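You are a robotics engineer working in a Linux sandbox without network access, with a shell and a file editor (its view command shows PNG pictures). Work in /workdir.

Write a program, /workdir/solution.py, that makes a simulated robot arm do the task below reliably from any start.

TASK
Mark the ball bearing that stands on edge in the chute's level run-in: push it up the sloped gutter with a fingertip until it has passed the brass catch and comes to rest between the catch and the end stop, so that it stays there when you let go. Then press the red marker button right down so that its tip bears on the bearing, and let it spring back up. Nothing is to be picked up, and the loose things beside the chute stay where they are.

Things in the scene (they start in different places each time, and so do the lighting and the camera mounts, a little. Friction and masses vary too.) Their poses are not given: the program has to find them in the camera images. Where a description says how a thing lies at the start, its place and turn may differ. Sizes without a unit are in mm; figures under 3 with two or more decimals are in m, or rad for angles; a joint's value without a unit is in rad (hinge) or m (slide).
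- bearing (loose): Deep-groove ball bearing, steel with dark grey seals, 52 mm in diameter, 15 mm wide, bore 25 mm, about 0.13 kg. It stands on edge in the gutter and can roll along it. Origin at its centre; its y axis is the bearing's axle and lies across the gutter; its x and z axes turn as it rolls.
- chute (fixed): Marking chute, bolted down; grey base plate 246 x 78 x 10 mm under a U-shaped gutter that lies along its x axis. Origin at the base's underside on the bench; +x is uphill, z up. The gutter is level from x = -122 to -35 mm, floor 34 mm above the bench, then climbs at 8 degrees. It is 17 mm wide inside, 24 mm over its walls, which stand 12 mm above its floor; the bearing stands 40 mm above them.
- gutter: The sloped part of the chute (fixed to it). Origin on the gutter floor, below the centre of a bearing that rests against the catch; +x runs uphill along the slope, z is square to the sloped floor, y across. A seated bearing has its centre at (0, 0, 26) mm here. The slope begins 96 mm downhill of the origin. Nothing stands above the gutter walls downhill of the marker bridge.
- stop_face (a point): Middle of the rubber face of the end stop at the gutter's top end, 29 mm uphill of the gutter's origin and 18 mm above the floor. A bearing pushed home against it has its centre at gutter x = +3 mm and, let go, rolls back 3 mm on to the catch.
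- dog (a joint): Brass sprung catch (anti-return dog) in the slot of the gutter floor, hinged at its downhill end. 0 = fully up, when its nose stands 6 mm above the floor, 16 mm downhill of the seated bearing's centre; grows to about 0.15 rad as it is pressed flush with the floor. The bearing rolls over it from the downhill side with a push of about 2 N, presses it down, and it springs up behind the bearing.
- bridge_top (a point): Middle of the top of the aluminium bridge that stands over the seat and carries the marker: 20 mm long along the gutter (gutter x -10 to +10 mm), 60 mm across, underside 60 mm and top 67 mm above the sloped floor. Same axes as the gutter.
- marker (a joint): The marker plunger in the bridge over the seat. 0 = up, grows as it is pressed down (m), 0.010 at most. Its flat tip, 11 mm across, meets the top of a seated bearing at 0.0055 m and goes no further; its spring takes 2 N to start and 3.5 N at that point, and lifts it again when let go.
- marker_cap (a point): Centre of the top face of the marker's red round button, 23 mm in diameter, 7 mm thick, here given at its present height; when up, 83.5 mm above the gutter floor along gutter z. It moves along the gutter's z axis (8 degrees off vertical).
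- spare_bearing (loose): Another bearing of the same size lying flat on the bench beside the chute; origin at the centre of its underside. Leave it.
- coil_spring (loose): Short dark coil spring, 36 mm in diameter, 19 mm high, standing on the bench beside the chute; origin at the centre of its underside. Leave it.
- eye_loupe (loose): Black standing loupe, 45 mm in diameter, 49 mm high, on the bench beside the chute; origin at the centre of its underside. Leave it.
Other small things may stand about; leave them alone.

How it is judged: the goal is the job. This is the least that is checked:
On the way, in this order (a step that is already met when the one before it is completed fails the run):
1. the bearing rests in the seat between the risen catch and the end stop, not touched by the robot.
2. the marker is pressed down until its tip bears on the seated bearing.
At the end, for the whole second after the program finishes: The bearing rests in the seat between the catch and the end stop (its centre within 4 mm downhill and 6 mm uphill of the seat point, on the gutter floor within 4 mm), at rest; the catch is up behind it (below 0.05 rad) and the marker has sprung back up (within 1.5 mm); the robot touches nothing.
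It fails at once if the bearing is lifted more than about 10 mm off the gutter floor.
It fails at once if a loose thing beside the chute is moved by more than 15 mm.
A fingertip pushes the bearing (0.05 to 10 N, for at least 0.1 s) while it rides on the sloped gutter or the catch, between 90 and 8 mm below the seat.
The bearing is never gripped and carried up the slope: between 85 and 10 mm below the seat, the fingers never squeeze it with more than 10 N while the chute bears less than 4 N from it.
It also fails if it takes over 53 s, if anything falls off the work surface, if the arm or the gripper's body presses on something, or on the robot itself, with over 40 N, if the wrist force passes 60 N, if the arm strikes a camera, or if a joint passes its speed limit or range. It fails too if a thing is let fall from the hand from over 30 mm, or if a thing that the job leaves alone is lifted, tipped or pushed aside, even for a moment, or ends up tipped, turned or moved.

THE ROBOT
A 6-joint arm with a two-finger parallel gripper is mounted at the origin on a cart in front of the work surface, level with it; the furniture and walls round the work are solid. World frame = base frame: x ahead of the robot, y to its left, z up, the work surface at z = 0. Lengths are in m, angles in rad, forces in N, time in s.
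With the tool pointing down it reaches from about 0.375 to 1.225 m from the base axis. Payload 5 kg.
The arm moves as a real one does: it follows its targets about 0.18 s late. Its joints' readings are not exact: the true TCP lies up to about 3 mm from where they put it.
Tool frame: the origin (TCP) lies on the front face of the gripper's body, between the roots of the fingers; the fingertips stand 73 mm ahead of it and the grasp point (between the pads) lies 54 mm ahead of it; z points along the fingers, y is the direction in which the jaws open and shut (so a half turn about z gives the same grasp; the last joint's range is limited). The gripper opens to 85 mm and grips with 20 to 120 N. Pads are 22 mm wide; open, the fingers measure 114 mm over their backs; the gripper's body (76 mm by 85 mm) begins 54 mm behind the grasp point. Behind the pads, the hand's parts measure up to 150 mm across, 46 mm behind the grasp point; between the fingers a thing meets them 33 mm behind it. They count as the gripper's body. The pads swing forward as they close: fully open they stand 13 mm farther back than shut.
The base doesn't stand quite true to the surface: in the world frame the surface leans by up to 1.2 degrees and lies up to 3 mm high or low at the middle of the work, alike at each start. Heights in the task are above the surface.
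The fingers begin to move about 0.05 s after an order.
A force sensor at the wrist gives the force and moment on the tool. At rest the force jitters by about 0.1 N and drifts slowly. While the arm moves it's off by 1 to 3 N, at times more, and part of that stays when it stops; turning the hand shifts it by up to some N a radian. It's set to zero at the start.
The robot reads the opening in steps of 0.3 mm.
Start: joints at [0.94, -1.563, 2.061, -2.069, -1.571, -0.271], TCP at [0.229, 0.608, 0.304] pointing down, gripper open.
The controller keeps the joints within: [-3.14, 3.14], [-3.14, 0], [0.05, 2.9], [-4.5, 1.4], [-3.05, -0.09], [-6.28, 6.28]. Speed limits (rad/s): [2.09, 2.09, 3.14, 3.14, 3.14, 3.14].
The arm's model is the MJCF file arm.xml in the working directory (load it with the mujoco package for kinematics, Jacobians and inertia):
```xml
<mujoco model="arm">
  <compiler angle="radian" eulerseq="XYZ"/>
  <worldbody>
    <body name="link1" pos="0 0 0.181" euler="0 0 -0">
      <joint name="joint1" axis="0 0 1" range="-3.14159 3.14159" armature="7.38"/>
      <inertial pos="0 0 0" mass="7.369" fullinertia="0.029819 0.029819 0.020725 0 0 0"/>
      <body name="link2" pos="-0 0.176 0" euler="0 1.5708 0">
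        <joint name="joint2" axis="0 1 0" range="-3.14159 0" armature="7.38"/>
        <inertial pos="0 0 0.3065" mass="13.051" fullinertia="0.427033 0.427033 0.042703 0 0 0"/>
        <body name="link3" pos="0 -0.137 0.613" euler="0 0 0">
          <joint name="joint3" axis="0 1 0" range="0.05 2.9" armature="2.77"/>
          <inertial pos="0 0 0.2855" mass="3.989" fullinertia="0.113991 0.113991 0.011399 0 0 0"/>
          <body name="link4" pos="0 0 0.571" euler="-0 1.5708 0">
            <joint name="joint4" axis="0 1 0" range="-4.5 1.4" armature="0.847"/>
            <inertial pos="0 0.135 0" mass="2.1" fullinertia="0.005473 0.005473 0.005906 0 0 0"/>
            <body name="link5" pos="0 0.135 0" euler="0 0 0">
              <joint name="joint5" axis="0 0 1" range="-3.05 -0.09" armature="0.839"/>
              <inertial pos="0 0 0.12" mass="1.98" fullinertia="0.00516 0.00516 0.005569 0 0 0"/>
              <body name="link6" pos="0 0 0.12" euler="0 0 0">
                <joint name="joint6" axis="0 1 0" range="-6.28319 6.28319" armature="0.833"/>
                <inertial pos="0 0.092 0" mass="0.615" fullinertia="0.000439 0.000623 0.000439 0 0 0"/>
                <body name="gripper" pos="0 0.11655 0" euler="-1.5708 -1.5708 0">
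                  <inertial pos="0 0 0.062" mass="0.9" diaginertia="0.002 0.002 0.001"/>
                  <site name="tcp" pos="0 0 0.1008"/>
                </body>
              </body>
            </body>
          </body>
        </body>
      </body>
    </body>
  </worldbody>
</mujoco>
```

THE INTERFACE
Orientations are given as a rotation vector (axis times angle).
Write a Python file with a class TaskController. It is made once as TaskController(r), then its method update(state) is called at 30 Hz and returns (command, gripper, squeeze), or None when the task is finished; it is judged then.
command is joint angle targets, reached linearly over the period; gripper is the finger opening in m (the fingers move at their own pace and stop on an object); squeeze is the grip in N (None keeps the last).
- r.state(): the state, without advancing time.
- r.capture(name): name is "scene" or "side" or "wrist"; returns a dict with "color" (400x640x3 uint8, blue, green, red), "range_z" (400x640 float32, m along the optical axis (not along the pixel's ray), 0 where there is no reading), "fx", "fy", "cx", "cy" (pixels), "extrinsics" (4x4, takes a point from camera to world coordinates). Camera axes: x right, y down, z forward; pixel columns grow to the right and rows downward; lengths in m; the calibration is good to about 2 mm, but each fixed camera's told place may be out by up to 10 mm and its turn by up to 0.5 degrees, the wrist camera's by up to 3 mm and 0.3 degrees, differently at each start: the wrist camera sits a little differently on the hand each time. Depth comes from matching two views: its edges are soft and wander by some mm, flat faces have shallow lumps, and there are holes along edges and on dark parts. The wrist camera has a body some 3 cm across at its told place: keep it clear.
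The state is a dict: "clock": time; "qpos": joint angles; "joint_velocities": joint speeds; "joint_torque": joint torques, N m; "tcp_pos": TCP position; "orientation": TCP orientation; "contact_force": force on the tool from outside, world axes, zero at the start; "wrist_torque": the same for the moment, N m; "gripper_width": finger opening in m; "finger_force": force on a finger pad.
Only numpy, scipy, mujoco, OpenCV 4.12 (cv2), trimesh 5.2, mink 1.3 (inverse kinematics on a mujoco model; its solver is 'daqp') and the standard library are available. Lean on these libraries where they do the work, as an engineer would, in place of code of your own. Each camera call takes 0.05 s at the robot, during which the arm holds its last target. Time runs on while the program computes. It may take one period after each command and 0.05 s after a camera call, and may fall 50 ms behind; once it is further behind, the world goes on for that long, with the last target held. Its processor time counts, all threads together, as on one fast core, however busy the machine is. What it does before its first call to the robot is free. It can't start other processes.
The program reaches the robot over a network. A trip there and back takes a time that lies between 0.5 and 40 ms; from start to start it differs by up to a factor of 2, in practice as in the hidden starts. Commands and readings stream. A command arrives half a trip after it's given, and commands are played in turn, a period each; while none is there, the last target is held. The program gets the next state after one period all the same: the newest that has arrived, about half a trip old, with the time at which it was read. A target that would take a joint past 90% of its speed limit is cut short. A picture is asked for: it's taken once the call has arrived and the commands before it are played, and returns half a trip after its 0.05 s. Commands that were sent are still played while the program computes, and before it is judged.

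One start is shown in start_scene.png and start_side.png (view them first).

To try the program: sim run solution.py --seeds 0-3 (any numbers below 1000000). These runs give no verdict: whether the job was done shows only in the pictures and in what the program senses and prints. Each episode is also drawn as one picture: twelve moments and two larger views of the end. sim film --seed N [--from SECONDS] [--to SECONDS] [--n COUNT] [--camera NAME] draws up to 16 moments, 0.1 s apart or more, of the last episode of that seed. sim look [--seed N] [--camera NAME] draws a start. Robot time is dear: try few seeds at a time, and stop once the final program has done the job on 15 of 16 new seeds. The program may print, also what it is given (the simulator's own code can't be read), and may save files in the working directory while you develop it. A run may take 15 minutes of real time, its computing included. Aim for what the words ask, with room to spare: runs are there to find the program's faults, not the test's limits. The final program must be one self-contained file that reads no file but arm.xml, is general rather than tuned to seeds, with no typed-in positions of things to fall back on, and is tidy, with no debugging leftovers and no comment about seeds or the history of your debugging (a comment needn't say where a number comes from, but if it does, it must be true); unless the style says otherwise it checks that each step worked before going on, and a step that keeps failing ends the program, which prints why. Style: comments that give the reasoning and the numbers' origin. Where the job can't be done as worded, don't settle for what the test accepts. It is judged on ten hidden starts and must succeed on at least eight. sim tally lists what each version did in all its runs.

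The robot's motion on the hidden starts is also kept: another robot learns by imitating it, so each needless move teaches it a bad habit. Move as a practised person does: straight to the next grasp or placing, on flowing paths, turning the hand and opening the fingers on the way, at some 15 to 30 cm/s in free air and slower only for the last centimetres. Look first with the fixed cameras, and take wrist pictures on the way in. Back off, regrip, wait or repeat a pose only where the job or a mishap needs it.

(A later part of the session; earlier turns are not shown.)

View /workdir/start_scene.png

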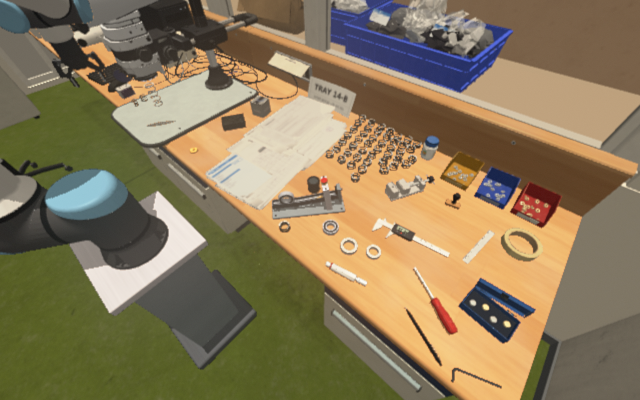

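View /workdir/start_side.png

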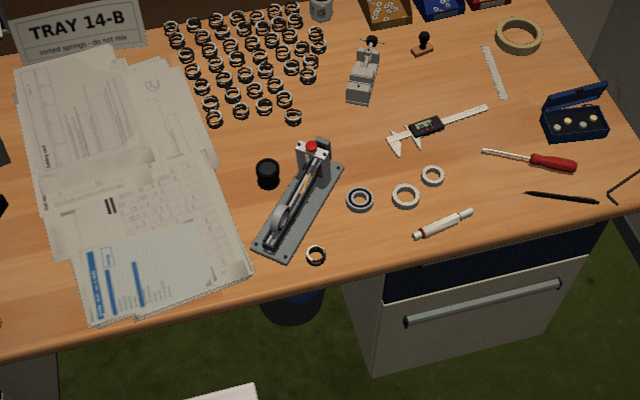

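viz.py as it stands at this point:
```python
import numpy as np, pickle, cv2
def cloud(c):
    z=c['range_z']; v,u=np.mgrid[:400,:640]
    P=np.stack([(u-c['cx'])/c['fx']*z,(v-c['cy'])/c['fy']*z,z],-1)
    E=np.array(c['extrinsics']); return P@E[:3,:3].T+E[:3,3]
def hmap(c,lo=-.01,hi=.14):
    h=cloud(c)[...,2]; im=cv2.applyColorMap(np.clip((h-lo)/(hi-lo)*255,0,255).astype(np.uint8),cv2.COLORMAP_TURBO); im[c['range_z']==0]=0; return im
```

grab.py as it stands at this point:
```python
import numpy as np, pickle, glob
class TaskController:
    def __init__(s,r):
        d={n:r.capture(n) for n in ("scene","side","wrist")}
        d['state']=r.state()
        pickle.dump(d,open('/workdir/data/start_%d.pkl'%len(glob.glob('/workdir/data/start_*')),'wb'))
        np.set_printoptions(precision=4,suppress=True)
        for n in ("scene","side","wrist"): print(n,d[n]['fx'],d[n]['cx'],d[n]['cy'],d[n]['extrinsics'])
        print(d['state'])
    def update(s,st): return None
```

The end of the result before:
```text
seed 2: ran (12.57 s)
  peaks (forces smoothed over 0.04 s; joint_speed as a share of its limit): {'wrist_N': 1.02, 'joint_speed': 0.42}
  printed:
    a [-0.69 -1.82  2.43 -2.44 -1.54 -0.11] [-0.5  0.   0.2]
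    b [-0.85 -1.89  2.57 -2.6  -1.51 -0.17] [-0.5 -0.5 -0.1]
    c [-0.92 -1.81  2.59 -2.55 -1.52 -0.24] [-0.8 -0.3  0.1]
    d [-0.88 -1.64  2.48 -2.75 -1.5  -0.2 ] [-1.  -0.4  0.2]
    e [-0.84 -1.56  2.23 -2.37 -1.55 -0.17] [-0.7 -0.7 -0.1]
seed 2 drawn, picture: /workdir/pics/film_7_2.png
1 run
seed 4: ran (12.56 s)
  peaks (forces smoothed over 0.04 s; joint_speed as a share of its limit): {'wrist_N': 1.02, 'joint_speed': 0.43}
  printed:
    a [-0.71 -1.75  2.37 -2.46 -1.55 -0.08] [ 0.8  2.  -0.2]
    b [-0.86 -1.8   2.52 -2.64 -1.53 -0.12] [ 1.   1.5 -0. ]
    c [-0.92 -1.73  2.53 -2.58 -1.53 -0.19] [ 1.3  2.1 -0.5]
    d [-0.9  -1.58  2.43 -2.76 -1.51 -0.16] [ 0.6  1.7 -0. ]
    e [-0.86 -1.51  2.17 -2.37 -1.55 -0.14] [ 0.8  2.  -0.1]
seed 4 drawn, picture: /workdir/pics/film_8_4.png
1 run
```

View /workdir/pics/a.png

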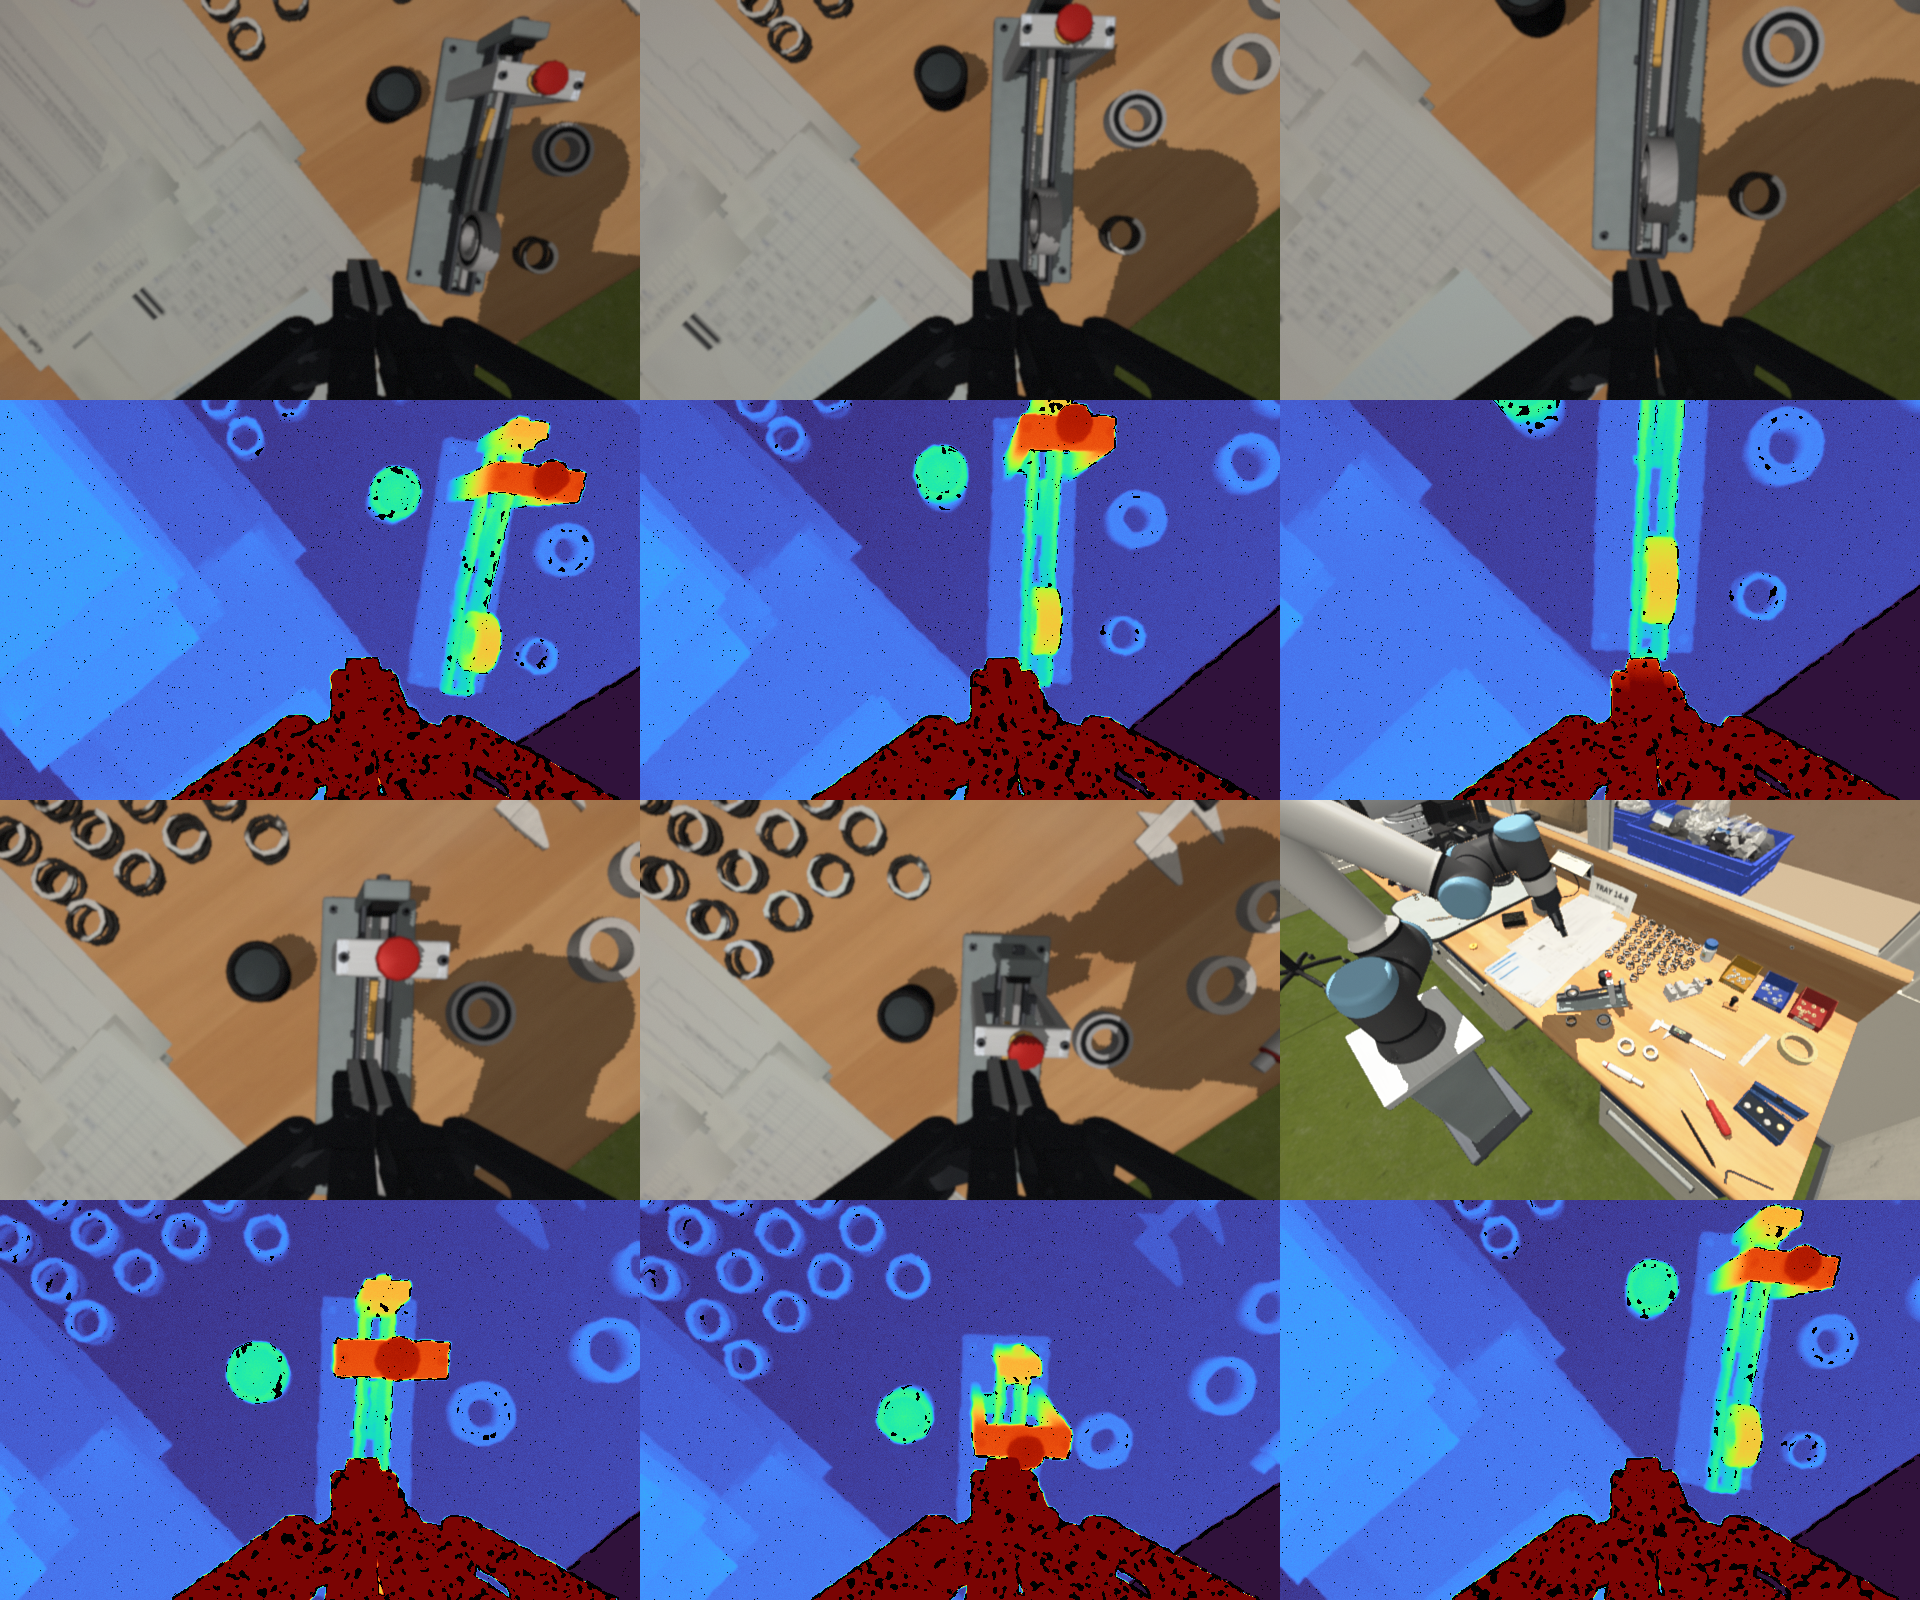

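```bash
cd /workdir; cat > an.py <<'E'
from viz import *
from scipy.spatial.transform import Rotation as Rot
np.set_printoptions(precision=1,suppress=True,linewidth=150)
W=np.zeros((900,1800,3),np.uint8)
for f in (0,1):
  d=pickle.load(open(f'data/ex_{f}.pkl','rb'))
  for k,c in d.items():
    if k=='scene':continue
    P=cloud(c);ok=c['range_z']>0;b,g,r=c['color'].astype(int).transpose(2,0,1)
    m=(r>2.5*g)&(r>60)&(P[...,2]>.1)&(P[...,2]<.15)&(P[...,0]<.8)&ok
    cap=np.median(P[m],0)*1e3 if m.any() else None
    s=''
    if 'st' in c and 'mv' not in k:
        st=c['st'];R=Rot.from_rotvec(st['orientation']).as_matrix();T=(P[ok]-st['tcp_pos'])@R*1e3
        t=T[(T[:,2]>55)&(T[:,2]<69)&(abs(T[:,1])<20)&(abs(T[:,0])<25)]
        s=(np.median(t[:,0]),np.percentile(t[:,1],[3,97]))
        E=np.array(c['extrinsics']);cam=(E[:3,3]-st['tcp_pos'])@R*1e3; s=(s,cam)
        if k=='a':
            t=T[T[:,2]<85]
            for p in t:
                cv2.circle(W,(int(200+p[0]*4+f*900),int(300+p[2]*4)),1,(255,255,255));cv2.circle(W,(int(600+p[1]*4+f*900),int(300+p[2]*4)),1,(0,255,255))
            for z in range(-20,90,10): cv2.line(W,(0,300+z*4),(1800,300+z*4),(90,0,0));cv2.putText(W,str(z),(0,300+z*4),0,.5,(0,255,0))
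            for x in range(-20,50,10): cv2.line(W,(200+x*4+f*900,200),(200+x*4+f*900,700),(0,0,120 if x else 255));cv2.line(W,(600+x*4+f*900,200),(600+x*4+f*900,700),(0,0,120 if x else 255))
    print(f,k,m.sum(),cap,s)
cv2.imwrite('pics/a.png',W[150:720])
E
python an.py
```

View /workdir/pics/a.png

View /workdir/pics/film_7_2.png

```text
0 side 82 [ 544.2 -337.2  118.9] 
0 a_mv 940 [ 527.4 -347.5  129.2] 
0 a 886 [ 527.5 -347.4  129.3] ((np.float64(7.853923655789968), array([-12.7,  13. ])), array([ 83.8, -18.8, -70.9]))
0 b_mv 899 [ 526.7 -347.3  128.8] 
0 b 1044 [ 526.3 -347.   128.4] ((np.float64(8.12411330102849), array([-12.6,  13.2])), array([ 83.8, -18.8, -70.9]))
0 c 0 None ((np.float64(7.959577594994984), array([-12.8,  13.1])), array([ 83.8, -18.8, -70.9]))
0 d 1420 [ 526.4 -347.7  128.4] ((np.float64(8.103589315699594), array([-12.8,  12.7])), array([ 83.8, -18.8, -70.9]))
0 e 862 [ 527.8 -349.8  129.3] ((np.float64(7.974795050805599), array([-12.3,  12.8])), array([ 83.8, -18.8, -70.9]))
1 side 62 [ 557.8 -374.4  110.1] 
1 a_mv 900 [ 560.  -373.1  127.4] 
1 a 827 [ 559.6 -373.8  127.5] ((np.float64(11.026390607329471), array([-12.5,  10.6])), array([ 83.8, -18.8, -70.9]))
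1 b_mv 868 [ 559.2 -373.7  127.3] 
1 b 983 [ 558.  -373.7  127.2] ((np.float64(10.898145027878748), array([-12.9,  12.6])), array([ 83.8, -18.8, -70.9]))
1 c 0 None ((np.float64(10.870325085173347), array([-13.2,  12.4])), array([ 83.8, -18.8, -70.9]))
1 d 1370 [ 557.9 -374.7  127.4] ((np.float64(10.951532570499499), array([-12.9,  12.5])), array([ 83.8, -18.8, -70.9]))
1 e 790 [ 559.3 -377.3  127.7] ((np.float64(10.74529802551468), array([-12.8,  12.6])), array([ 83.8, -18.8, -70.9]))
```

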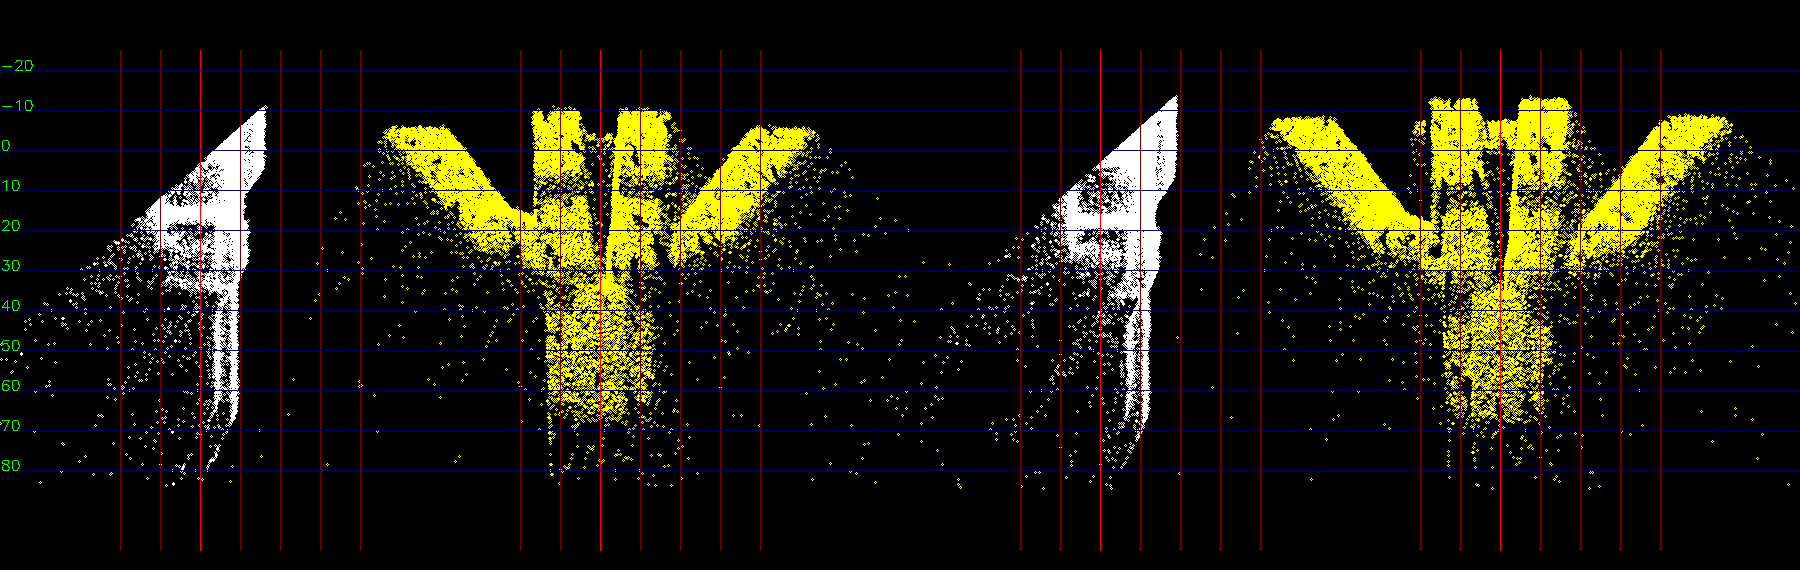

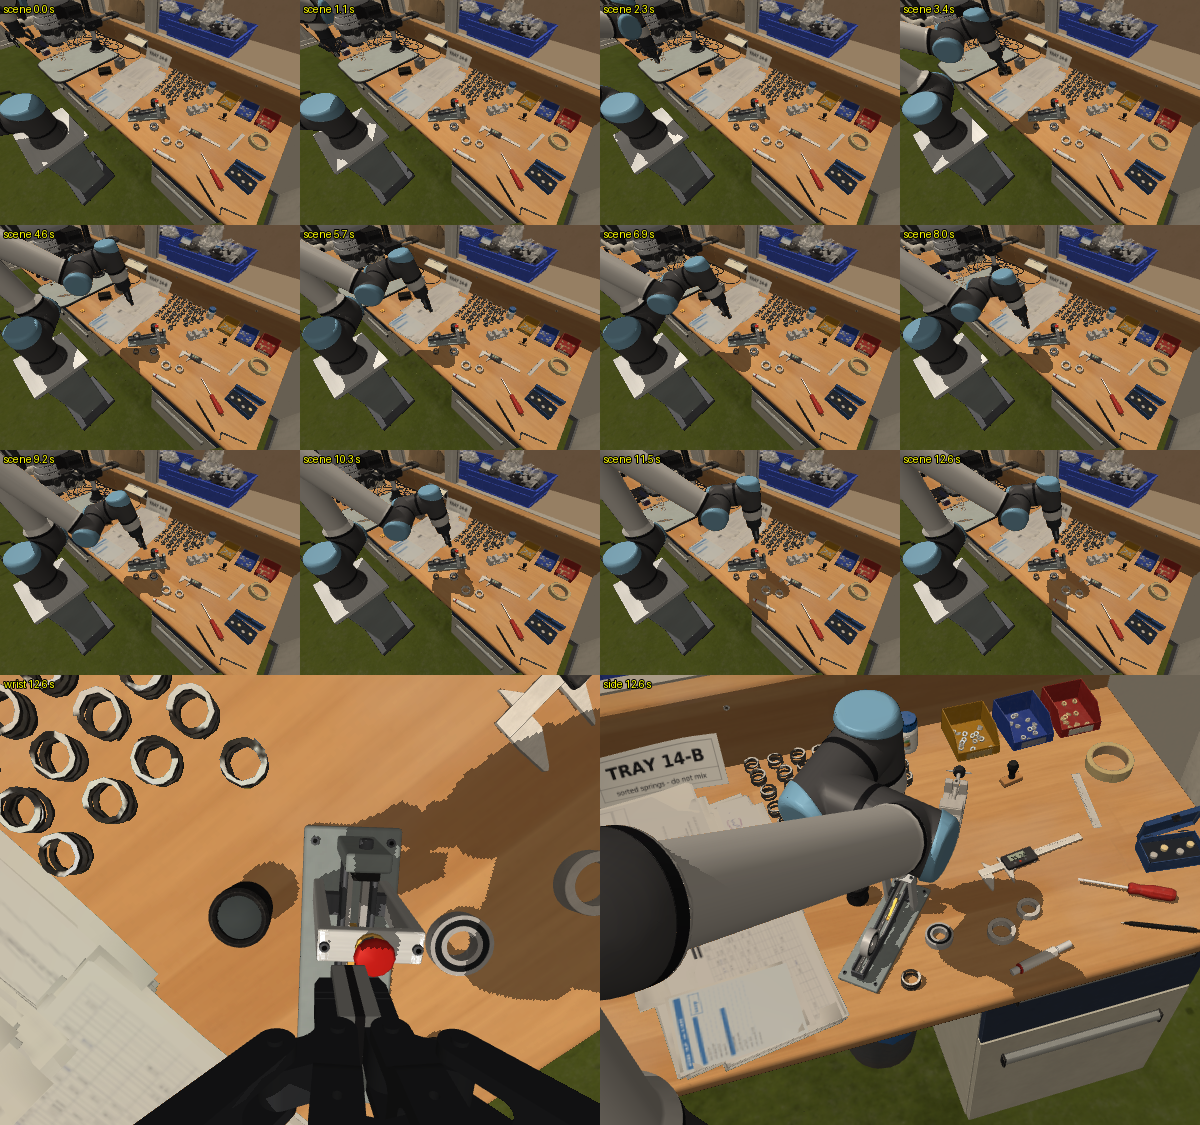

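```bash
cd /workdir; cat > solution.py <<'E'
"""Push a bearing up the marking chute into its seat, then press the marker on to it.

The shut fingers serve as one fingertip. The hand is held square to the sloped gutter for
both jobs, with the wrist camera on the uphill side: the pads' edge pushes the bearing and
their end presses the button. A fixed camera finds the chute roughly, a wrist picture on the
way in fixes it to a few mm, and the two hard stops are found by feel.

Lengths are in m. Chute and hand sizes are those of the task sheet unless noted.
"""
from dataclasses import dataclass

import cv2
import mink
import mujoco
import numpy as np
from scipy.interpolate import BPoly
from scipy.optimize import least_squares
from scipy.spatial.transform import Rotation

MM = 1e-3
DT = 1 / 30

# ---- The chute. "Gutter" coordinates start on the sloped floor under the seat. ----
SLOPE = np.radians(8)
KNEE = np.array([-35, 0, 34]) * MM         # where the floor starts to climb, chute frame
SLOPE_LENGTH = 96 * MM                     # from the knee to the gutter's origin
GUTTER_AXES = Rotation.from_euler("y", -SLOPE).as_matrix()
GUTTER_ORIGIN = KNEE + SLOPE_LENGTH * GUTTER_AXES[:, 0]
RADIUS = 26 * MM                           # of the bearing
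HOME = 3 * MM                              # gutter x of a bearing pushed against the stop
CAP_TOP = np.array([0, 0, 83.5]) * MM      # the button when up, gutter frame
CAP = GUTTER_ORIGIN + GUTTER_AXES @ CAP_TOP
STROKE = 5.5 * MM                          # marker travel down to a seated bearing

# ---- The hand. ----
TIP = 73 * MM                              # shut fingertips ahead of the TCP
PAD_HALF = 11 * MM                         # from the fingertip's middle to its pushing edge
SQUEEZE = 20                               # the least there is: the fingers hold nothing
# The fingertip rides 24 mm over the floor. That is just under the bearing's axle, so it
# neither lifts nor wedges it; it clears the 12 mm walls by 9 mm where the floor is level, and
# it carries the gripper's body 13 mm over the button at the end of the push.
PUSH_HEIGHT = 24 * MM

# ---- Motion. ----
FAST, NEAR, PUSH, TOUCH = 0.28, 0.15, 0.08, 0.03   # m/s
CREEP_PUSH = 0.004
CREEP_PRESS = 0.003
ACCELERATION = 0.5                         # m/s^2
LAG = 0.18                                 # s by which the arm trails its targets
SLACK = 5 * MM                             # wrist camera (3 mm, 0.3 degrees) plus fit error
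STOP_FORCE = 5.0
PRESS_FORCE = 6.5
KNOCK_FORCE = 15.0
ATTEMPTS = 3


class StepFailed(Exception):
    """A step did not have its effect; the message says what was seen."""


# ======================================= Perception =======================================

def track_point(along, height):
    """Chute-frame point `height` over the floor, `along` it from the seat (uphill is +)."""
    past_knee = along + SLOPE_LENGTH
    if past_knee > height * np.tan(SLOPE / 2):
        return GUTTER_ORIGIN + GUTTER_AXES @ [along, 0, height]
    return KNEE + [past_knee, 0, height]


@dataclass
class Chute:
    """Where the chute stands in the world, and where along its floor the bearing is."""
    origin: np.ndarray
    axes: np.ndarray
    bearing: float

    @property
    def heading(self):
        return np.arctan2(self.axes[1, 0], self.axes[0, 0])

    @property
    def gutter_axes(self):
        return self.axes @ GUTTER_AXES

    def local(self, points):
        return (points - self.origin) @ self.axes

    def in_gutter(self, points):
        return (self.local(points) - GUTTER_ORIGIN) @ GUTTER_AXES

    def pose(self, point, turn=0.0, lean=SLOPE):
        """Hand pose (x, y, z, heading, lean) that puts the fingertip at a chute-frame point."""
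        return np.r_[self.origin + self.axes @ point, self.heading + turn, lean]

    def gutter_pose(self, x, z):
        return self.pose(GUTTER_ORIGIN + GUTTER_AXES @ [x, 0, z])

    def push_pose(self, bearing):
        """Hand pose that just touches the back of a bearing which is at `bearing`."""
        return self.pose(track_point(bearing - RADIUS - PAD_HALF, PUSH_HEIGHT))


def back_project(picture, rows, cols):
    """World points of those of the given pixels that have a depth reading."""
    z = picture["range_z"][rows, cols]
    rays = np.c_[(cols - picture["cx"]) / picture["fx"], (rows - picture["cy"]) / picture["fy"],
                 np.ones(len(z))]
    to_world = np.asarray(picture["extrinsics"])
    return (rays * z[:, None])[z > 0] @ to_world[:3, :3].T + to_world[:3, 3]


def point_cloud(picture, step):
    rows, cols = np.nonzero(picture["range_z"][::step, ::step])
    return back_project(picture, rows * step, cols * step)


def red_spots(picture):
    """World points of each red patch of about the button's size (its top is 415 mm^2)."""
    _, green, red = cv2.split(picture["color"])
    # In the pictures the bench's wood has under twice as much red as green, the button 4 times.
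    mask = (red > 50) & (red > np.float32(2.5) * green)
    count, labels, stats, _ = cv2.connectedComponentsWithStats(mask.astype(np.uint8))
    for label in range(1, count):
        left, top, width, height, pixels = stats[label]
        rows, cols = np.nonzero(labels[top:top + height, left:left + width] == label)
        rows, cols = rows + top, cols + left
        depths = picture["range_z"][rows, cols]
        if np.count_nonzero(depths) < 8:
            continue
        area = pixels * (np.median(depths[depths > 0]) / picture["fx"]) ** 2
        if 100 * MM**2 < area < 900 * MM**2:
            yield back_project(picture, rows, cols)


def chute_under(cap, cloud):
    """The chute that would carry a button seen at `cap`, or None if there is none."""
    near = cloud[np.linalg.norm(cloud[:, :2] - cap[:2], axis=1) < 0.18]
    below = near[np.abs(cap[2] - CAP[2] - near[:, 2]) < 35 * MM, 2]
    if len(below) < 200:
        return None
    # Paper and tools lie on the bench, so the bench itself is among the lower readings.
    bench = np.percentile(below, 30)
    height = near[:, 2] - bench
    raised = (height > 28 * MM) & (height < 95 * MM)      # gutter (34 to 60) and bearing (86)
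    offsets, height = near[raised, :2] - cap[:2], height[raised]

    # The gutter is the one unbroken ridge that runs 170 mm out from under the button.
    angles = np.radians(np.arange(0, 360, 3))
    out = offsets @ [np.cos(angles), np.sin(angles)]
    across = offsets @ [-np.sin(angles), np.cos(angles)]
    on_ray = (np.abs(across) < 12 * MM) & (out > 30 * MM) & (out < 170 * MM)
    cells = [len(np.unique(out[on, i] // (10 * MM))) for i, on in enumerate(on_ray.T)]
    best = np.lexsort((on_ray.sum(axis=0), cells))[-1]
    if cells[best] < 10:
        return None

    # Only the bearing stands over the walls; its crown gives its place and the heading.
    crown = (np.abs(across[:, best]) < 20 * MM) & (out[:, best] > 40 * MM) & (height > 66 * MM)
    if crown.sum() < 8:
        return None
    to_bearing = np.median(offsets[crown], axis=0)
    axes = Rotation.from_euler("z", np.arctan2(-to_bearing[1], -to_bearing[0])).as_matrix()
    origin = np.r_[cap[:2] - CAP[0] * axes[:2, 0], bench]
    return Chute(origin, axes, CAP[0] - np.linalg.norm(to_bearing) - KNEE[0] - SLOPE_LENGTH)


def find_chute(picture, cloud):
    for spot in red_spots(picture):
        chute = chute_under(np.median(spot, axis=0), cloud)
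        if chute:
            return chute
    raise StepFailed("no red button over a gutter with a bearing in it was seen")


def solid_distance(*excess):
    """Signed distance to a box or cylinder, from how far a point exceeds each of its bounds."""
    excess = np.array(excess)
    return np.linalg.norm(np.maximum(excess, 0), axis=0) + np.minimum(excess.max(axis=0), 0)


def model_distances(chute, points):
    """Signed distances (part, point) to base, run-in, slope, bridge, button and bearing."""
    x, y, z = chute.local(points).T / MM
    gx, _, gz = chute.in_gutter(points).T / MM
    bx, _, bz = track_point(chute.bearing, RADIUS) / MM
    side = np.abs(y)
    return MM * np.array([
        solid_distance(np.abs(x) - 123, side - 39, z - 10),
        np.maximum(solid_distance(np.abs(x + 78.5) - 43.5, side - 12, z - 46),
                   np.minimum(8.5 - side, z - 34)),
        np.maximum(solid_distance(np.abs(gx + 33.5) - 62.5, side - 12, gz - 12),
                   np.minimum(8.5 - side, gz)),
        solid_distance(np.abs(gx) - 10, side - 30, np.abs(gz - 63.5) - 3.5),
        solid_distance(np.hypot(gx, y) - 11.5, np.abs(gz - 80) - 3.5),
        solid_distance(np.hypot(x - bx, z - bz) - 26, side - 7.5)])


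def refine(rough, cloud):
    """Fit the chute's pose and the bearing's place to a close-up cloud."""
    cloud = cloud[np.all(np.abs(rough.local(cloud) - [0, 0, 0.075]) < [0.12, 0.036, 0.07], axis=1)]
    distances = np.abs(model_distances(rough, cloud))
    part = np.where(distances.min(axis=0) < 6 * MM, distances.argmin(axis=0), -1)
    # At most some 150 points a part: the small parts get their say and the fit stays quick.
    groups = [cloud[part == i] for i in range(len(distances))]
    if min(map(len, groups[-3:])) < 20:
        raise StepFailed("bridge, button or bearing is out of the wrist camera's view")
    points = np.vstack([group[::len(group) // 150 + 1] for group in groups])

    def moved(p):
        return Chute(rough.origin + p[:3], rough.axes @ Rotation.from_rotvec(p[3:6]).as_matrix(),
                     rough.bearing + p[6])

    # The robust loss drops the readings that smear across edges.
    fit = least_squares(lambda p: model_distances(moved(p), points).min(axis=0), np.zeros(7),
                        loss="cauchy", f_scale=1.5 * MM, x_scale="jac", ftol=1e-3, max_nfev=10)
    if np.median(np.abs(fit.fun)) > 2 * MM:
        raise StepFailed("the chute's shape does not fit the wrist picture")
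    return moved(fit.x)


def button_offset(chute, picture):
    """Where the button's top is seen, in gutter axes, from where it should be when up."""
    for spot in red_spots(picture):
        offsets = chute.in_gutter(spot) - CAP_TOP
        if np.linalg.norm(np.median(offsets, axis=0)) < 15 * MM:
            level = np.median(offsets[:, 2])
            return np.r_[offsets[offsets[:, 2] > level - 2 * MM, :2].mean(axis=0), level]
    raise StepFailed("the button is not where it was")


def check_seated(chute, picture):
    """Check the bearing's uphill rim, which shows between the bridge and the end stop."""
    x, y, z = chute.in_gutter(point_cloud(picture, 2)).T
    rim = ((np.abs(y) < 5 * MM) & (x > 12 * MM) & (x < 23 * MM)
           & (z > RADIUS + 6 * MM) & (z < 2 * RADIUS))
    if rim.sum() < 15:
        raise StepFailed("the bearing is not in the seat")
    centre = np.median(x[rim] - np.sqrt(RADIUS**2 - (z[rim] - RADIUS) ** 2))
    if centre < -4 * MM:
        raise StepFailed(f"the bearing stands {-centre / MM:.0f} mm short of the seat")
    return centre


# ========================================= Motion =========================================

def hand_axes(heading, lean):
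    """Tool axes for fingers that point down and `lean` forward; tool x faces `heading`."""
    return Rotation.from_euler("ZYX", [heading, -lean, np.pi]).as_matrix()


def bezier(*poses):
    """Densely sampled Bezier curve with these control poses."""
    return BPoly(np.array(poses)[:, None], [0, 1])(np.linspace(0, 1, 200))


class TaskController:
    def __init__(self, robot):
        cv2.setNumThreads(1)
        self.robot = robot
        self.arm = mink.Configuration(mujoco.MjModel.from_xml_path("arm.xml"))
        self.tcp_task = mink.FrameTask("tcp", "site", position_cost=1.0, orientation_cost=1.0)
        self.limits = [mink.ConfigurationLimit(self.arm.model)]
        self.state = robot.state()
        self.arm.update(np.array(self.state["qpos"]))
        tool_x = Rotation.from_rotvec(self.state["orientation"]).apply([1, 0, 0])
        self.pose = np.r_[self.fingertip(), np.arctan2(tool_x[1], tool_x[0]), np.arcsin(tool_x[2])]
        self.speed = 0.0
        self.script = self.job()

    def update(self, state):
        self.state = state
        try:
            return next(self.script), 0.0, SQUEEZE
        except StopIteration:
            return None
        except StepFailed as reason:
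            print(f"Stopped: {reason}.")
            return None

    # ---- Senses and primitives. The generators yield one joint target a period. ----

    def fingertip(self):
        tip = Rotation.from_rotvec(self.state["orientation"]).apply([0, 0, TIP])
        return self.state["tcp_pos"] + tip

    def force(self):
        return np.array(self.state["contact_force"])

    def target(self, pose):
        self.pose = pose
        axes = hand_axes(*pose[3:])
        self.tcp_task.set_target(mink.SE3.from_rotation_and_translation(
            mink.SO3.from_matrix(axes), pose[:3] - TIP * axes[:, 2]))
        for _ in range(2):      # Newton steps; each target is within 1 cm of the last
            step = mink.solve_ik(self.arm, [self.tcp_task], 1.0, "daqp", limits=self.limits)
            self.arm.integrate_inplace(step, 1.0)
        if np.linalg.norm(self.tcp_task.compute_error(self.arm)) > 2 * MM:
            raise StepFailed("the arm cannot reach the chute")
        return self.arm.q.copy()

    def follow(self, path, cruise, end_speed=0.0, guarded=True):
        """Run along a path of poses, taking over the present speed and handing on `end_speed`."""
        lengths = np.r_[0, np.cumsum(np.linalg.norm(np.diff(path[:, :3], axis=0), axis=1))]
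        done, free = 0.0, self.force()
        while done < lengths[-1]:
            if guarded and np.linalg.norm(self.force() - free) > KNOCK_FORCE:
                self.speed = 0.0
                raise StepFailed("the hand met something in its way")
            braking = np.sqrt(end_speed**2 + ACCELERATION * (lengths[-1] - done))
            self.speed = min(cruise, self.speed + ACCELERATION * DT, braking)
            done += self.speed * DT
            yield self.target(np.array([np.interp(done, lengths, part) for part in path.T]))
        self.speed = end_speed

    def feel(self, direction, speed, reach, limit, free):
        """Creep along `direction` until the push passes `limit`; return [(travel, push), ...]."""
        start, record = self.pose, []
        for travel in np.arange(speed * DT, reach, speed * DT):
            yield self.target(start + np.r_[travel * direction, 0, 0])
            record.append((self.fingertip() @ direction, (free - self.force()) @ direction))
            if record[-1][1] > limit:
                break
        self.speed = 0.0
        return np.array(record)

    # ---- The job. ----

    def job(self):
        picture = self.robot.capture("side")
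        chute = find_chute(picture, point_cloud(picture, 2))
        yield from self.travel(chute)
        picture = self.robot.capture("wrist")
        cloud = point_cloud(picture, 3)
        chute = refine(find_chute(picture, cloud), cloud)
        yield from self.push(chute)
        yield from self.rise(chute)
        yield from self.press(chute)

    def look_pose(self, chute):
        return chute.pose([-0.09, 0.12, 0.195], turn=0.3, lean=np.radians(14))

    def travel(self, chute):
        look = self.look_pose(chute)
        drawn_in = self.pose * [0.7, 0.7, 1, 1, 1]
        run_up = chute.pose([-0.14, 0.28, 0.24], turn=0.75, lean=np.radians(14))
        self.course = (look - run_up) / np.linalg.norm((look - run_up)[:3])
        yield from self.follow(bezier(self.pose, drawn_in, run_up, look), FAST, NEAR)

    def push(self, chute):
        entry = chute.bearing - SLACK
        behind = chute.push_pose(entry - 18 * MM)
        over = behind + [0, 0, 0.06, 0, 0]
        yield from self.follow(bezier(self.pose, self.pose + 0.06 * self.course, over, behind,
                                      chute.push_pose(entry)), FAST, TOUCH)
        free = self.force()
        def track(a, b):
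            return np.array([chute.push_pose(x) for x in np.linspace(a, b, 20)])
        yield from self.follow(track(entry, chute.bearing + SLACK), TOUCH, TOUCH)
        yield from self.follow(track(chute.bearing + SLACK, HOME - SLACK - 3 * MM), PUSH, CREEP_PUSH)
        yield from self.feel(chute.gutter_axes[:, 0], CREEP_PUSH, 2 * SLACK + 5 * MM, STOP_FORCE, free)

    def rise(self, chute):
        x = chute.in_gutter(self.pose[:3])[0]
        yield from self.follow(bezier(self.pose, chute.gutter_pose(x - 12 * MM, PUSH_HEIGHT),
                                      chute.gutter_pose(x - 12 * MM, 45 * MM),
                                      chute.gutter_pose(x - 10 * MM, 75 * MM)), NEAR, PUSH, guarded=False)
        picture = self.robot.capture("wrist")
        off = button_offset(chute, picture)
        chute.origin = chute.origin + chute.gutter_axes @ off
        print("off", off / MM, "seat", check_seated(chute, picture) / MM)

    def press(self, chute):
        x = chute.in_gutter(self.pose[:3])[0]
        top = CAP_TOP[2]
        yield from self.follow(bezier(self.pose, chute.gutter_pose(x, top + 25 * MM),
                                      chute.gutter_pose(0, top + 30 * MM),
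                                      chute.gutter_pose(0, top + SLACK)), NEAR, CREEP_PRESS)
        yield from self.feel(-chute.gutter_axes[:, 2], CREEP_PRESS, 2 * SLACK + STROKE + 3 * MM, PRESS_FORCE, self.force())
        yield from self.follow(bezier(self.pose, chute.gutter_pose(0, top + 40 * MM)), NEAR, guarded=False)
        for _ in range(6):
            yield self.target(self.pose)
        picture = self.robot.capture("wrist")
        print("off", button_offset(chute, picture) / MM, "seat", check_seated(chute, picture) / MM)
E
cat > off.py <<'E'
import pickle,glob,time,numpy as np,solution as S
np.set_printoptions(precision=1,suppress=True,linewidth=150)
def show(c): return (c.origin*1e3, np.degrees(S.Rotation.from_matrix(c.axes).as_euler('ZYX')), round(float(c.bearing*1e3),1))
for f in sorted(glob.glob('data/start_*')):
    d=pickle.load(open(f,'rb'))
    for n in ('side','scene'):
        t=time.time()
        try: print(f,n,*show(S.find_chute(d[n],S.point_cloud(d[n],2 if n=='side' else 1))),round(time.time()-t,3))
        except S.StepFailed as e: print(f,n,e)
for f in sorted(glob.glob('data/ex_*')):
    d=pickle.load(open(f,'rb'))
    for n in ('side','a_mv','a','b_mv','b'):
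        t=time.time();cl=S.point_cloud(d[n],3);c=S.find_chute(d[n],cl);t1=time.time()
        print(f,n,*show(c),round(t1-t,3))
        if n!='side': r=S.refine(c,cl);print('      fit',*show(r),round(time.time()-t1,3),S.button_offset(r,d[n])*1e3,S.button_offset(r,d['d'])*1e3,S.button_offset(r,d['e'])*1e3)
print(S.hand_axes(0,.3))
E
OMP_NUM_THREADS=1 python off.py
```

```text
data/start_0.pkl side [ 519.6 -342.8  -12. ] [-39.9   0.    0. ] -134.5 0.118
data/start_0.pkl scene [ 521.7 -348.7    1.4] [-42.1   0.    0. ] -124.0 0.161
data/start_1.pkl side [ 506.5 -307.5   -5.5] [-38.5   0.    0. ] -141.2 0.038
data/start_1.pkl scene [ 487.5 -310.1   -4.4] [-39.   0.   0.] -132.0 0.121
data/start_2.pkl side [ 453.6 -296.5   -8.2] [-18.4   0.    0. ] -151.8 0.034
data/start_2.pkl scene [ 451.1 -295.    -0.4] [-18.3   0.    0. ] -145.3 0.088
data/start_3.pkl side [ 480.2 -332.4    0.9] [-26.8   0.    0. ] -144.5 0.044
data/start_3.pkl scene [ 473.8 -326.9   -4.6] [-26.9   0.    0. ] -138.5 0.103
data/start_4.pkl side [ 521.2 -342.7  -13.1] [-40.9   0.    0. ] -136.0 0.042
data/start_4.pkl scene [ 513.3 -341.    -0.3] [-40.2   0.    0. ] -130.9 0.101
data/start_5.pkl side [ 454.  -315.2    4. ] [-34.9   0.    0. ] -159.6 0.044
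data/start_5.pkl scene [ 452.8 -318.3    0.4] [-34.3   0.    0. ] -153.5 0.097
data/ex_0.pkl side [ 506.3 -307.    -5.9] [-38.6   0.    0. ] -140.5 0.028
data/ex_0.pkl a_mv [ 490.5 -316.2    0.2] [-40.3   0.    0. ] -130.8 0.036
      fit [ 489.  -319.     0.5] [-40.3   0.2  -0.5] -132.6 0.094 [-1.5  1.4 -0.9] [-2.2  1.2 -1.7] [ 0.1  0.5 -1.1]
data/ex_0.pkl a [ 490.5 -316.2   -0. ] [-40.2   0.    0. ] -130.2 0.03
      fit [ 488.6 -319.     0.5] [-40.4   0.3  -0.6] -133.0 0.06 [-1.5  1.7 -0.9] [-2.1  1.3 -1.7] [ 0.2  0.6 -1.1]
data/ex_0.pkl b_mv [ 489.8 -315.9   -0.3] [-40.3   0.    0. ] -130.7 0.022
      fit [ 488.7 -318.6    0.1] [-40.3   0.3  -0.5] -133.0 0.046 [-1.9  1.5 -0.8] [-1.8  1.  -1.2] [ 0.5  0.3 -0.7]
data/ex_0.pkl b [ 489.4 -315.6   -0.7] [-40.4   0.    0. ] -131.5 0.025
      fit [ 488.  -317.6   -0.4] [-40.5   0.3  -0.5] -132.4 0.06 [-1.6  1.4 -0.8] [-0.6  1.  -0.9] [ 1.7  0.3 -0.3]
data/ex_1.pkl side [ 523.1 -343.6  -13.4] [-41.6   0.    0. ] -138.2 0.02
data/ex_1.pkl a_mv [ 523.2 -341.6   -1.2] [-40.5   0.    0. ] -131.1 0.026
      fit [ 521.8 -344.1   -1.1] [-40.4   0.4  -0.1] -132.6 0.087 [-1.8  2.1 -1. ] [-2.3 -0.1 -1. ] [ 0.2 -0.9 -0.9]
data/ex_1.pkl a [ 522.7 -342.4   -1.2] [-40.4   0.    0. ] -129.8 0.03
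      fit [ 521.4 -344.9   -1. ] [-40.4   0.4  -0.4] -133.0 0.042 [-1.9  1.4 -0.9] [-2.5  0.  -1.1] [-0.  -0.7 -1. ]
data/ex_1.pkl b_mv [ 522.3 -342.4   -1.4] [-40.4   0.    0. ] -130.9 0.025
      fit [ 521.1 -344.4   -1.3] [-40.3   0.5  -0.2] -132.5 0.056 [-1.7  1.6 -0.8] [-2.1  0.2 -0.8] [ 0.4 -0.5 -0.7]
data/ex_1.pkl b [ 521.2 -342.3   -1.5] [-40.4   0.    0. ] -131.2 0.021
      fit [ 520.7 -343.5   -1.5] [-40.2   0.5   0.1] -132.4 0.052 [-2.1  1.3 -0.7] [-1.3  0.3 -0.7] [ 1.1 -0.4 -0.6]
[[ 1.  -0.   0.3]
 [ 0.  -1.  -0. ]
 [ 0.3  0.  -1. ]]
```

```bash
cd /workdir; cat > logtail.py <<'E'

import pickle as _pk, time as _t, os as _os
_Base = TaskController
class _R:
    def __init__(s,r,pics): s.r=r; s.pics=pics
    def state(s): return s.r.state()
    def capture(s,n):
        p=s.r.capture(n); s.pics.append((n,p)); return p
class TaskController(_Base):
    def __init__(s,r):
        s._pics=[]; s._log=[]; s._ch=[]; super().__init__(_R(r,s._pics))
    def update(s,st):
        t=_t.process_time(); o=super().update(st)
        g=s.script; names=[]; ch=None
        while g is not None and getattr(g,'gi_frame',None):
            names.append(g.gi_code.co_name); ch=g.gi_frame.f_locals.get('chute',ch); g=g.gi_yieldfrom
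        s._log.append(dict(t=st['clock'],tip=s.fingertip(),cmd=s.pose.copy(),f=s.force(),q=st['qpos'],ph='/'.join(names[1:]),cpu=_t.process_time()-t,ch=None if ch is None else (ch.origin.copy(),ch.axes.copy(),ch.bearing)))
        if o is None:
            n='/workdir/data/run_%d.pkl'%(int(_t.time()*10)%10**6); _pk.dump((s._log,s._pics),open(n,'wb')); print(n)
        return o
E
cat > plot.py <<'E'
import sys,pickle,numpy as np,cv2,solution as S
rows=[]
for f in sys.argv[1:]:
    L,pics=pickle.load(open(f,'rb'))
    ch=S.Chute(*[l['ch'] for l in L if 'push' in l['ph'] and 'feel' in l['ph']][0])
    t=np.array([l['t'] for l in L]);tip=ch.in_gutter(np.array([l['tip'] for l in L]))*1e3;cmd=ch.in_gutter(np.array([l['cmd'][:3] for l in L]))*1e3
    F=np.array([l['f'] for l in L])@ch.gutter_axes
    sp=np.r_[0,np.linalg.norm(np.diff(tip,axis=0),axis=1)/np.maximum(np.diff(t),1e-3)]
    im=np.full((420,1800,3),255,np.uint8);X=((t-t[0])/(t[-1]-t[0])*1780+10)
    for v in range(-15,6): cv2.line(im,(0,100-v*20),(1800,100-v*20),(150,150,150) if v%5==0 else (235,235,235))
    for s in range(int(t[-1])+1): x=int((s-t[0])/(t[-1]-t[0])*1780+10);cv2.line(im,(x,0),(x,420),(220,220,220));cv2.putText(im,str(s),(x,415),0,.4,(0,0,0))
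    for y,c in [(100+F[:,0]*-20,(0,0,255)),(100+F[:,1]*-20,(0,180,0)),(100+F[:,2]*20,(255,0,0)),(400-sp,(0,0,0))]:
        cv2.polylines(im,[np.c_[X,y].astype(np.int32)],False,c,1,cv2.LINE_AA)
    rows.append(im)
    print(f,'bearing',ch.bearing*1e3,'maxcpu',sorted(round(l['cpu'],3) for l in L)[-5:],'q3max',max(l['q'][2] for l in L))
    if len(sys.argv)==2:
      for i,l in enumerate(L):
        if i%2==0 and (tip[i,0]>-200 and abs(tip[i,1])<10): print('%.2f %-14s'%(t[i],l['ph']),'cmd %.1f %.1f | tip %.1f %.1f %.1f | F %.1f %.1f %.1f'%(cmd[i,0],cmd[i,2],*tip[i],*F[i]))
cv2.imwrite('pics/a.png',np.vstack(rows))
E
cat solution.py logtail.py > dev.py; sim run dev.py --seeds 2-2; python plot.py data/run_*
```

View /workdir/pics/a.png

```text
seed 2: ran (4.79 s)
  peaks (forces smoothed over 0.04 s; joint_speed as a share of its limit): {'wrist_N': 1.24, 'joint_speed': 0.35}
  printed:
    Stopped: no red button over a gutter with a bearing in it was seen.
    /workdir/data/run_212160.pkl
seed 2 drawn, picture: /workdir/pics/film_9_2.png
1 run
Traceback (most recent call last):
  File "/workdir/plot.py", line 5, in <module>
    ch=S.Chute(*[l['ch'] for l in L if 'push' in l['ph'] and 'feel' in l['ph']][0])
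                ~~~~~~~~~~~~~~~~~~~~~~~~~~~~~~~~~~~~~~~~~~~~~~~~~~~~~~~~~~~~~~~^^^
IndexError: list index out of range
```

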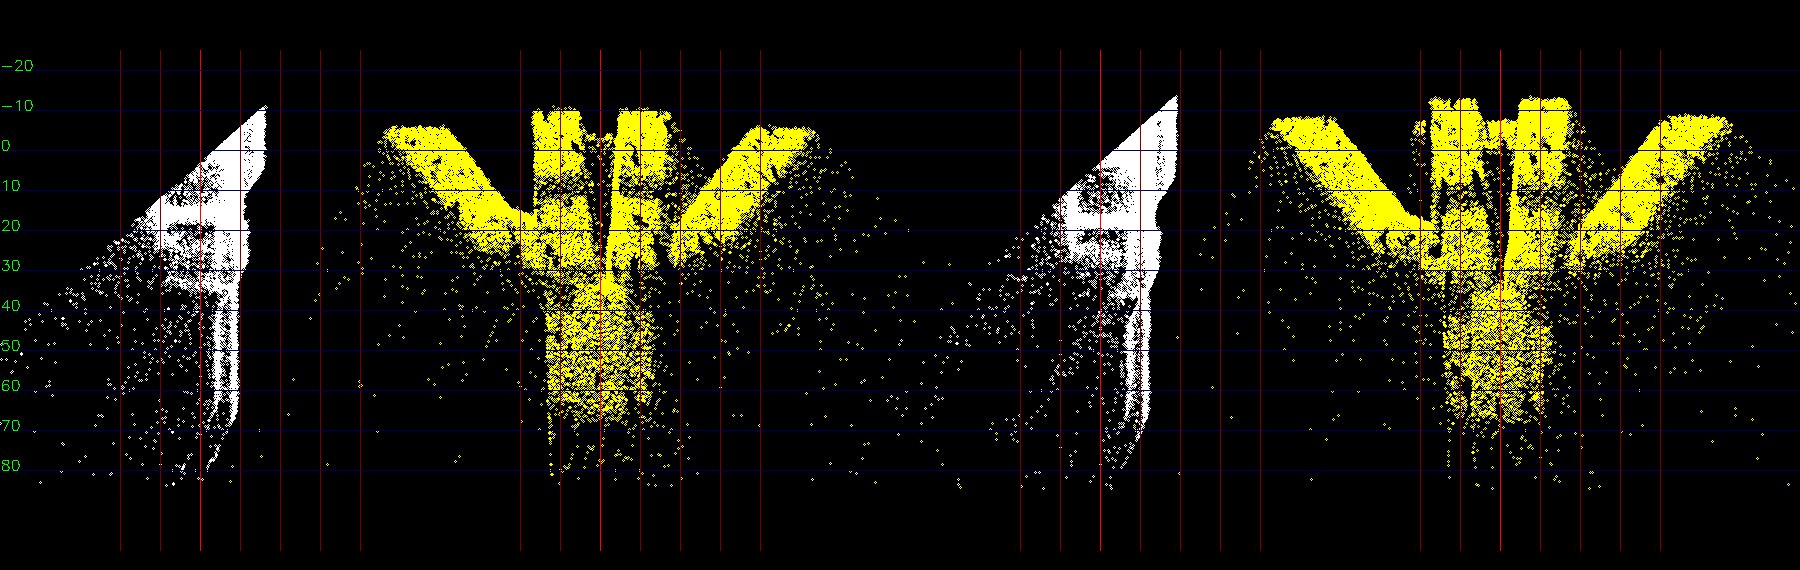

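```bash
cd /workdir; python -c "
from viz import *
L,p=pickle.load(open('data/run_212160.pkl','rb'))
cv2.imwrite('pics/a.png',np.hstack([p[1][1]['color'],hmap(p[1][1])]));print(L[-1],p[1][1]['extrinsics'])"
```

View /workdir/pics/a.png

```text
{'t': 3.425, 'tip': array([ 0.51567668, -0.1255843 ,  0.19659201]), 'cmd': array([ 0.51073093, -0.15705725,  0.18920594, -0.37317896,  0.2443461 ]), 'f': array([-0.67771136, -0.9108278 ,  0.13872243]), 'q': array([-0.6185543 , -1.83776234,  2.43447883, -2.39559568, -1.49252298,
       -0.32545804]), 'ph': '', 'cpu': 0.0464670840000001, 'ch': None} [[-2.84891075e-01 -9.54701111e-01 -8.59235899e-02  5.65981497e-01]
 [-9.58559867e-01  2.83766540e-01  2.52889770e-02 -1.22488934e-01]
 [ 2.38825357e-04  8.95675088e-02 -9.95980725e-01  3.55994405e-01]
 [ 0.00000000e+00  0.00000000e+00  0.00000000e+00  1.00000000e+00]]
```

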